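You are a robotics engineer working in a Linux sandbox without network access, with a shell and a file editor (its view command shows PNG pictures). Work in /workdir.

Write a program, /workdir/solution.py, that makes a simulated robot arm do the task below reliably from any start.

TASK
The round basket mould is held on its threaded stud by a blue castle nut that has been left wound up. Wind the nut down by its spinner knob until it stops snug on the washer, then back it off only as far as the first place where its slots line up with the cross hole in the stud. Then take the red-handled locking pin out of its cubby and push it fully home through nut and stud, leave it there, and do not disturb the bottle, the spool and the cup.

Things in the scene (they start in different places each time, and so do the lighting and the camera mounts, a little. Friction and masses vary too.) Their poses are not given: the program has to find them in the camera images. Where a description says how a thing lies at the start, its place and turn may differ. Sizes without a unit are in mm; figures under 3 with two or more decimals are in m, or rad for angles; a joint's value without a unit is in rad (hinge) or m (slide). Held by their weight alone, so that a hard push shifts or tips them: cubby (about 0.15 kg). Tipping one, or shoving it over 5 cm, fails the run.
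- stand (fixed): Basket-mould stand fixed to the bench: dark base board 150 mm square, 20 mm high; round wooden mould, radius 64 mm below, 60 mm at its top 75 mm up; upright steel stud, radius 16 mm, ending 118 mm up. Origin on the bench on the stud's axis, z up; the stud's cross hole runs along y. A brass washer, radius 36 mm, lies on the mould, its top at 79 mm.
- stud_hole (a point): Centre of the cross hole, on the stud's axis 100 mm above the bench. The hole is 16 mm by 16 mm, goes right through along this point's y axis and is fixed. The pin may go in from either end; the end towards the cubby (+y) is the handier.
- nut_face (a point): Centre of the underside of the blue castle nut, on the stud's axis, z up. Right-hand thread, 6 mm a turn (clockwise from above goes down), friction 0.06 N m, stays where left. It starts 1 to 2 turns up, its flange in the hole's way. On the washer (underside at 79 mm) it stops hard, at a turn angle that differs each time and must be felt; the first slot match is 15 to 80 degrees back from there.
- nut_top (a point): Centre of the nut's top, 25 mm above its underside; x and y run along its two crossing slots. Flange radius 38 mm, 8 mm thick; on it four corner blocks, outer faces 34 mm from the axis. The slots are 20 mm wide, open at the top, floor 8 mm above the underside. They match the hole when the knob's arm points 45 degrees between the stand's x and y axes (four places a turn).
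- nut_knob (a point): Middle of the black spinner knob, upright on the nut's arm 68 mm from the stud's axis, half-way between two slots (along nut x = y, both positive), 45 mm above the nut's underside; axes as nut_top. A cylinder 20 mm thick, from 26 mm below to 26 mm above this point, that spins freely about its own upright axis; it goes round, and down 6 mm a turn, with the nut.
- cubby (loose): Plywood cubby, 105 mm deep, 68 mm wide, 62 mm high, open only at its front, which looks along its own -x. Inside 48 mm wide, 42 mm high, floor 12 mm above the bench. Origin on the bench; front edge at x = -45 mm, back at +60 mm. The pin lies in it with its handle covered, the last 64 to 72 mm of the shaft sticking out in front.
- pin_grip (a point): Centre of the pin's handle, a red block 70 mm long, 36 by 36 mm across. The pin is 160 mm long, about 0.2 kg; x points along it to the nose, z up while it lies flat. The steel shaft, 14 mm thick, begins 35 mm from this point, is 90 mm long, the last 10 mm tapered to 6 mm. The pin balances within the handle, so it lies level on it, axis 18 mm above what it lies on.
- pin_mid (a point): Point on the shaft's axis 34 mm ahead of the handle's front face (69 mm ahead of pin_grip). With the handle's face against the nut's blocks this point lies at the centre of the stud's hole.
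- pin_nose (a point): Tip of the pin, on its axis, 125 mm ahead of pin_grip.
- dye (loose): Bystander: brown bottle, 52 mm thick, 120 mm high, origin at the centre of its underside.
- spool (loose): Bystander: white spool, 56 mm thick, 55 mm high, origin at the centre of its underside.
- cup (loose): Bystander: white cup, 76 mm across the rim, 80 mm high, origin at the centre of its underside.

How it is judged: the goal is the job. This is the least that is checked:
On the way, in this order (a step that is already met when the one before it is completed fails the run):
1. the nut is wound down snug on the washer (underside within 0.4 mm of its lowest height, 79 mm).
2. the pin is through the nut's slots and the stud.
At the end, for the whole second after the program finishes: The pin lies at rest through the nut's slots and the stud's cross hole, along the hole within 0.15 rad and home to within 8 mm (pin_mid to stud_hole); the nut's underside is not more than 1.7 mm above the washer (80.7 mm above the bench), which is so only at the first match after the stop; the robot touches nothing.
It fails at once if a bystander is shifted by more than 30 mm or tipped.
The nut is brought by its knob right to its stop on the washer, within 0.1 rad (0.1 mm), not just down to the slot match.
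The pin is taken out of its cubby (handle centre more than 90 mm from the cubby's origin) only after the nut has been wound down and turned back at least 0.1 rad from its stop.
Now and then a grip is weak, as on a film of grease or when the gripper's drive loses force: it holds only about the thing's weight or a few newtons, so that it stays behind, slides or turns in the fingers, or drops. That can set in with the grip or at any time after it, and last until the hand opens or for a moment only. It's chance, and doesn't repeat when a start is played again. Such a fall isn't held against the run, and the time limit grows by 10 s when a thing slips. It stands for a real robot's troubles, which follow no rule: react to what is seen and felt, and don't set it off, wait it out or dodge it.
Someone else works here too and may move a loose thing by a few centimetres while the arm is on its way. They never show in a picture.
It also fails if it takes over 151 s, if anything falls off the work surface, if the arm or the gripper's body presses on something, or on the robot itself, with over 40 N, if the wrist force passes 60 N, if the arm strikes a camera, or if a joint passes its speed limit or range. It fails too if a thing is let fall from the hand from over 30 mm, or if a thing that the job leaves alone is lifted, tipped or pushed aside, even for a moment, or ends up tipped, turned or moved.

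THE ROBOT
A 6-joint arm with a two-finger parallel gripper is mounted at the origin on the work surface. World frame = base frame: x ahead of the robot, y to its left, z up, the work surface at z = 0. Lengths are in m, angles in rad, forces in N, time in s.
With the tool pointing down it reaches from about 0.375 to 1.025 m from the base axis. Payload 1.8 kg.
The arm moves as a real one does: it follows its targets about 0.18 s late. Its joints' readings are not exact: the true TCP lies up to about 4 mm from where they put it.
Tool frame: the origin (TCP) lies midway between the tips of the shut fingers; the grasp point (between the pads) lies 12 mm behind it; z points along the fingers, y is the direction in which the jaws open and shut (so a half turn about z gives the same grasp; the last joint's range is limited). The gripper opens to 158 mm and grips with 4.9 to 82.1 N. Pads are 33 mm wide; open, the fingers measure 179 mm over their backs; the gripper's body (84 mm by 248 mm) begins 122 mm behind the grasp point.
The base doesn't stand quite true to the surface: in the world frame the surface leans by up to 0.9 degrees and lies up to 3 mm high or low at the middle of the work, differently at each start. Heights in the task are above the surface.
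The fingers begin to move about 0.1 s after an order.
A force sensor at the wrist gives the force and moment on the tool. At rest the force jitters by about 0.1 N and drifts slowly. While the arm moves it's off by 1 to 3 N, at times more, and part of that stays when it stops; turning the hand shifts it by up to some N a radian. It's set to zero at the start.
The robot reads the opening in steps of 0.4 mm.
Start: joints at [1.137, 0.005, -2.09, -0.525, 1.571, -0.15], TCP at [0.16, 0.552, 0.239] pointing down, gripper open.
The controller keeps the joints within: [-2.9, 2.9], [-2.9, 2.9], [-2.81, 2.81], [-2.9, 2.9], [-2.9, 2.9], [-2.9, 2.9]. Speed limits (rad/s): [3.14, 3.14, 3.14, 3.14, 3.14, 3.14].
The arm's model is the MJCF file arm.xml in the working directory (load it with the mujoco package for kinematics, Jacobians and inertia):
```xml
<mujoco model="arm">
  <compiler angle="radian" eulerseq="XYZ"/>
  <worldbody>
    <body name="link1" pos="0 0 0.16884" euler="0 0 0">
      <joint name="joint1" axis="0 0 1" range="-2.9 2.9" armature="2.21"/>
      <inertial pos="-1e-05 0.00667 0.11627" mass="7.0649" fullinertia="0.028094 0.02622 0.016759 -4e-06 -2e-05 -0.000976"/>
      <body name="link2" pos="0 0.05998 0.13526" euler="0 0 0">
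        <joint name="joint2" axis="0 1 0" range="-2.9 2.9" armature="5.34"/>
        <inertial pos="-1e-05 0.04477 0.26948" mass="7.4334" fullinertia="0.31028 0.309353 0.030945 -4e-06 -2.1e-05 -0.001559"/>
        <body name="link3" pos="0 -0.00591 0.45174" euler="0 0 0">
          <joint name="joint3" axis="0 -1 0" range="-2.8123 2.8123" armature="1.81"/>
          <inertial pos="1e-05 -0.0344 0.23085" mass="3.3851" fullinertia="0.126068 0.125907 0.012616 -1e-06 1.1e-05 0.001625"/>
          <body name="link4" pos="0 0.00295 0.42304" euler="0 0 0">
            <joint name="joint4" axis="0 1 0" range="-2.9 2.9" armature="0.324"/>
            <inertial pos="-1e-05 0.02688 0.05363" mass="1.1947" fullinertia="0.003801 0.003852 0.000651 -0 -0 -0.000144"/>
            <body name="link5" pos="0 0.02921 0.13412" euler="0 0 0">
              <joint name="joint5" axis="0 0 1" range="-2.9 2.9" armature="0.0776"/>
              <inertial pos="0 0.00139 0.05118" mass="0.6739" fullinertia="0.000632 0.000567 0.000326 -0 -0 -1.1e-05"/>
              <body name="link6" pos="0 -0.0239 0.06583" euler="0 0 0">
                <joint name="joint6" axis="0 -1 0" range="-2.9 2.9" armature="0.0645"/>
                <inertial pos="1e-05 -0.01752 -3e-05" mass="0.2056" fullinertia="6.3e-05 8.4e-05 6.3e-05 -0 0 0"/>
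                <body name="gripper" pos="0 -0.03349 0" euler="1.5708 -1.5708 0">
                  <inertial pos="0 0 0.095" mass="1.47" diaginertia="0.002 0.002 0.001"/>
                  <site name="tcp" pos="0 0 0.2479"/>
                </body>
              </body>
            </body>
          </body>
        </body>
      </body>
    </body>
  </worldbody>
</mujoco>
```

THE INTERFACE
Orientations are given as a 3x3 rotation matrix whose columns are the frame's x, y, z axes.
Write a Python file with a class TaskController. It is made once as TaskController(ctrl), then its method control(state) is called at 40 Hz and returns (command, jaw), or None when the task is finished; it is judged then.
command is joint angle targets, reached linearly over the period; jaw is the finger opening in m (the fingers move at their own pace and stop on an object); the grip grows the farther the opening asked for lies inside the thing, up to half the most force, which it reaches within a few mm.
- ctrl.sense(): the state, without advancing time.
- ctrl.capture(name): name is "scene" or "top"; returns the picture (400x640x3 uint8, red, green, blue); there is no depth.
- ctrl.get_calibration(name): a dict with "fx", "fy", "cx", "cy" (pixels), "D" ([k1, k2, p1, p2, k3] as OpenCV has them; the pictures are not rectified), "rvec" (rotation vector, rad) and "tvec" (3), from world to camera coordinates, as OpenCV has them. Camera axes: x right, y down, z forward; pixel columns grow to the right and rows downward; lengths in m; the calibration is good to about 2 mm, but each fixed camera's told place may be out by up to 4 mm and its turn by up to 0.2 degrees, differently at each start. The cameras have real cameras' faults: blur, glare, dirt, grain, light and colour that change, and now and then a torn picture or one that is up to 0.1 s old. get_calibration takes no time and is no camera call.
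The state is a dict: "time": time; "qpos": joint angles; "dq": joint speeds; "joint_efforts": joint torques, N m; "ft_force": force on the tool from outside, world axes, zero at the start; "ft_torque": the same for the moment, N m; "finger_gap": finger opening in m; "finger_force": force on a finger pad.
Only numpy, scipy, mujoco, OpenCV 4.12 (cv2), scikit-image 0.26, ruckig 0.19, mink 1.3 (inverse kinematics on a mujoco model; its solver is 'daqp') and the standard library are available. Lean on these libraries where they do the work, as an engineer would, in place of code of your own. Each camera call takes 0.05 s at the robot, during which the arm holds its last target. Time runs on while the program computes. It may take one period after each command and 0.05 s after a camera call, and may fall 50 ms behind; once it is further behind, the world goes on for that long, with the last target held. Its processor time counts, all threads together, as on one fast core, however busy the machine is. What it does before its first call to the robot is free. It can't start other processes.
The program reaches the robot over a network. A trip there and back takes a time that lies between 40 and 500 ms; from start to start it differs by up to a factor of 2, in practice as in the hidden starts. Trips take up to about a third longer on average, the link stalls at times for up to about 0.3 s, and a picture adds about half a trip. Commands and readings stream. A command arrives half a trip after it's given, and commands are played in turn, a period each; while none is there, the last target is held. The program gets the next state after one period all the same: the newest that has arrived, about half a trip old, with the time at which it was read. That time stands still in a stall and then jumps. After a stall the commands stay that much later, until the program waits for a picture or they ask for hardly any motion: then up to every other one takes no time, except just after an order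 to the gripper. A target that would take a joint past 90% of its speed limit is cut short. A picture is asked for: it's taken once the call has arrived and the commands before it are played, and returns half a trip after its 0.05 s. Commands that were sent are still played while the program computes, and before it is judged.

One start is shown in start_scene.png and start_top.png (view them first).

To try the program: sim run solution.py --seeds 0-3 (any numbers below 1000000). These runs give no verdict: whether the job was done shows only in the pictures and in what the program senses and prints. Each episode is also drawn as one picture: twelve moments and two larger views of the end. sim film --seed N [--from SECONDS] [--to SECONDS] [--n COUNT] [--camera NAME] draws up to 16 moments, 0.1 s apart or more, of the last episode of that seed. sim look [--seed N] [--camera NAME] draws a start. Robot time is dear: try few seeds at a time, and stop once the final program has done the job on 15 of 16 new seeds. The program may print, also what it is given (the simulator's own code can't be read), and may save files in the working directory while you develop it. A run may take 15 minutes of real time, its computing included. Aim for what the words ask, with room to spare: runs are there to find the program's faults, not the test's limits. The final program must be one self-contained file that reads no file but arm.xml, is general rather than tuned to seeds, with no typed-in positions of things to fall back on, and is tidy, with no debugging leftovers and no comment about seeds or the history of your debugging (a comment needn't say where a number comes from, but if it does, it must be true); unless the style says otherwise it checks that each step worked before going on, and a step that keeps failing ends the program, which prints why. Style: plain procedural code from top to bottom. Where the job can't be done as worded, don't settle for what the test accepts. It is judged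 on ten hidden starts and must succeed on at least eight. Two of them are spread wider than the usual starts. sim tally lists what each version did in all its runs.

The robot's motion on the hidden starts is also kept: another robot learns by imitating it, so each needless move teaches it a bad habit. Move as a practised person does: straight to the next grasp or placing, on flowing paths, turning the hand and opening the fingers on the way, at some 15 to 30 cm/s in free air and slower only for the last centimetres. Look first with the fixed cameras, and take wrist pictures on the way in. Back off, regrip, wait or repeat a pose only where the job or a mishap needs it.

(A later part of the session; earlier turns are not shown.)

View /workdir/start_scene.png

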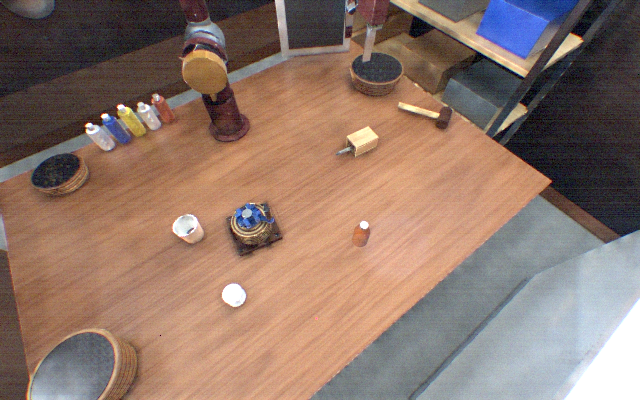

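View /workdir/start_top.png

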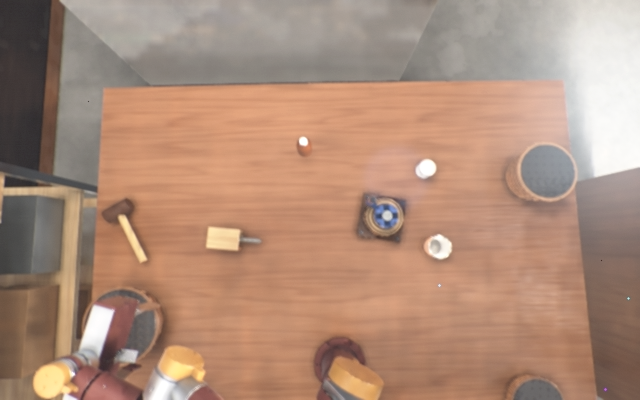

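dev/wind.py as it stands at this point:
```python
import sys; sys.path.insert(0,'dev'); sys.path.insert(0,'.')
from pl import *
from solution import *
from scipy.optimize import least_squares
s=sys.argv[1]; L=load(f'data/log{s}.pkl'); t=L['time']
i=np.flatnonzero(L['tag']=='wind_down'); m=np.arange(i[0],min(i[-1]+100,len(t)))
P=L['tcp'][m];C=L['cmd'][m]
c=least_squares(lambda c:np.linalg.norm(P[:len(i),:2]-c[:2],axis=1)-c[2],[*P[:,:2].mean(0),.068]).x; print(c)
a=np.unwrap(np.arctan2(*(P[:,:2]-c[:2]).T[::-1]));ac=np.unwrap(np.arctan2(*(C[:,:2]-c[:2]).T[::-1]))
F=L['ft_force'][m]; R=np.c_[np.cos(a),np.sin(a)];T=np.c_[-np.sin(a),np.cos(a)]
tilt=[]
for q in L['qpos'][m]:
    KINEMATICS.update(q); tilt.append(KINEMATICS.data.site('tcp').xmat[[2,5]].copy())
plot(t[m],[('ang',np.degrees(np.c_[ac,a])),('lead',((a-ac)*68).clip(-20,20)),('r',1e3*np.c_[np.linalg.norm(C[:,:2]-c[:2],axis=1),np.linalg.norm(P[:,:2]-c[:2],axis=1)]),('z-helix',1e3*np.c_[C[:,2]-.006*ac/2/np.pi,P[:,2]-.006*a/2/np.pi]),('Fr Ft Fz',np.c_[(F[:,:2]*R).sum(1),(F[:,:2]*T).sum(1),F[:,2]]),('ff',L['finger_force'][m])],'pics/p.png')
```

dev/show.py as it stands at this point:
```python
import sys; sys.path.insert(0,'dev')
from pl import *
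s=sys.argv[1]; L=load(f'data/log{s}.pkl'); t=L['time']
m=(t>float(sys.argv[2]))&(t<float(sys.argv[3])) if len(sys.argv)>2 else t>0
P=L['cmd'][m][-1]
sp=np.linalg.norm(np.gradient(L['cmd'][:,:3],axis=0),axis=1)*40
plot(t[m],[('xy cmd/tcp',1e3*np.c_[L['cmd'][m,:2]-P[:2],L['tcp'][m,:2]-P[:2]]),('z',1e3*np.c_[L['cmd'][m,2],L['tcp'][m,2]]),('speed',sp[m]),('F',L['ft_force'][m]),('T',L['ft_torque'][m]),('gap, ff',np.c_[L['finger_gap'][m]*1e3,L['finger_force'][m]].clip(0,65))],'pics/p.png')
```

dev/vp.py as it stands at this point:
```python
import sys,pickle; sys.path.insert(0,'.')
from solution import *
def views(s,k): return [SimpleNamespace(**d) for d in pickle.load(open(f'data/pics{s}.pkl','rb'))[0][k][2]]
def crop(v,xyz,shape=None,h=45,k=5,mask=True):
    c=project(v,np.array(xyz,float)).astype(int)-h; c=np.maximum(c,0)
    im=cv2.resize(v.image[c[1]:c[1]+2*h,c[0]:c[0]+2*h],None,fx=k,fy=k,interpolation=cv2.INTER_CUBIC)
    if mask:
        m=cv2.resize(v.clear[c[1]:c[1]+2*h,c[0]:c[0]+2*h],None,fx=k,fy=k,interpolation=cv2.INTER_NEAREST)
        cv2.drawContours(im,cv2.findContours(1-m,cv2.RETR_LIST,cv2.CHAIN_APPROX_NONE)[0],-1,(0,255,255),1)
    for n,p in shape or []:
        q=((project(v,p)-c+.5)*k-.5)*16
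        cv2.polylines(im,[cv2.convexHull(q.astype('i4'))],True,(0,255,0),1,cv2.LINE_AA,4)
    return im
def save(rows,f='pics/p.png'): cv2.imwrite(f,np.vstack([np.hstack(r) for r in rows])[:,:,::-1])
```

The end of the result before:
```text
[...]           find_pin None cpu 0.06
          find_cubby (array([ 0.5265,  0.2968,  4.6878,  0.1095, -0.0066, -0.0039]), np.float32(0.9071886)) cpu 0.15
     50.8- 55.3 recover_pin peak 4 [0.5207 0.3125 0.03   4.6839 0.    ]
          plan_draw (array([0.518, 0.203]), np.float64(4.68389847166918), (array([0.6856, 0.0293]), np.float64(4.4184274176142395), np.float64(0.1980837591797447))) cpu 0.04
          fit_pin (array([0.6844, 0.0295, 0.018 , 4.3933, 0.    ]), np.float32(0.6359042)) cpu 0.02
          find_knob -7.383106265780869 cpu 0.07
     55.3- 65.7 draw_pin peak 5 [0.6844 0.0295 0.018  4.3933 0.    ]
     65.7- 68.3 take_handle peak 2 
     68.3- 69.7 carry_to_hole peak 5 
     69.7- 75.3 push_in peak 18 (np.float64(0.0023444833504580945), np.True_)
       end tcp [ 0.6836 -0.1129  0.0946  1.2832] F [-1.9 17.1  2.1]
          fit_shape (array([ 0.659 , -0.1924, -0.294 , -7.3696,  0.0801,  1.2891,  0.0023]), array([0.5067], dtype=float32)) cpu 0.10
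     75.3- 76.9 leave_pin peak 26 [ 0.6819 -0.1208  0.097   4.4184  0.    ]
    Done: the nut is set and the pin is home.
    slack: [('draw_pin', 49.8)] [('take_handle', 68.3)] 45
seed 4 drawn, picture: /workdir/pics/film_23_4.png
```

```bash
cd /workdir; python dev/wind.py 4; cp pics/p.png pics/p2.png; python dev/show.py 9 22 40; cp pics/p.png pics/p3.png; python - <<'E'
import sys; sys.path.insert(0,'dev')
from vp import *
R=[[],[]]
for s,k,k2 in ((2,2,3),(9,2,3),(4,3,4),('6a',2,3)):
    P,E=pickle.load(open(f'data/pics{s}.pkl','rb'))
    p=[e for e in E if e[0]=='fit_pin'][-1][2][0]; v=views(s,k)[0]; R[0].append(crop(v,p[:3]+.04*pin_axis(p),pin_shape(p,v.eye),h=32,k=7))
    p=[e for e in E if e[0]=='fit_shape' and len(e[2][0])==7][-1][2][0]; v=views(s,k2)[0]; R[1].append(crop(v,[*p[:2],.1],[x for x in pinned_shape(p,v.eye) if x[0][:4] in('hand','shaf','stud')],h=32,k=7))
save(R)
E
```

View /workdir/pics/p2.png

View /workdir/pics/p3.png

View /workdir/pics/p.png

```text
[ 0.66068409 -0.19035787  0.06843881]
```

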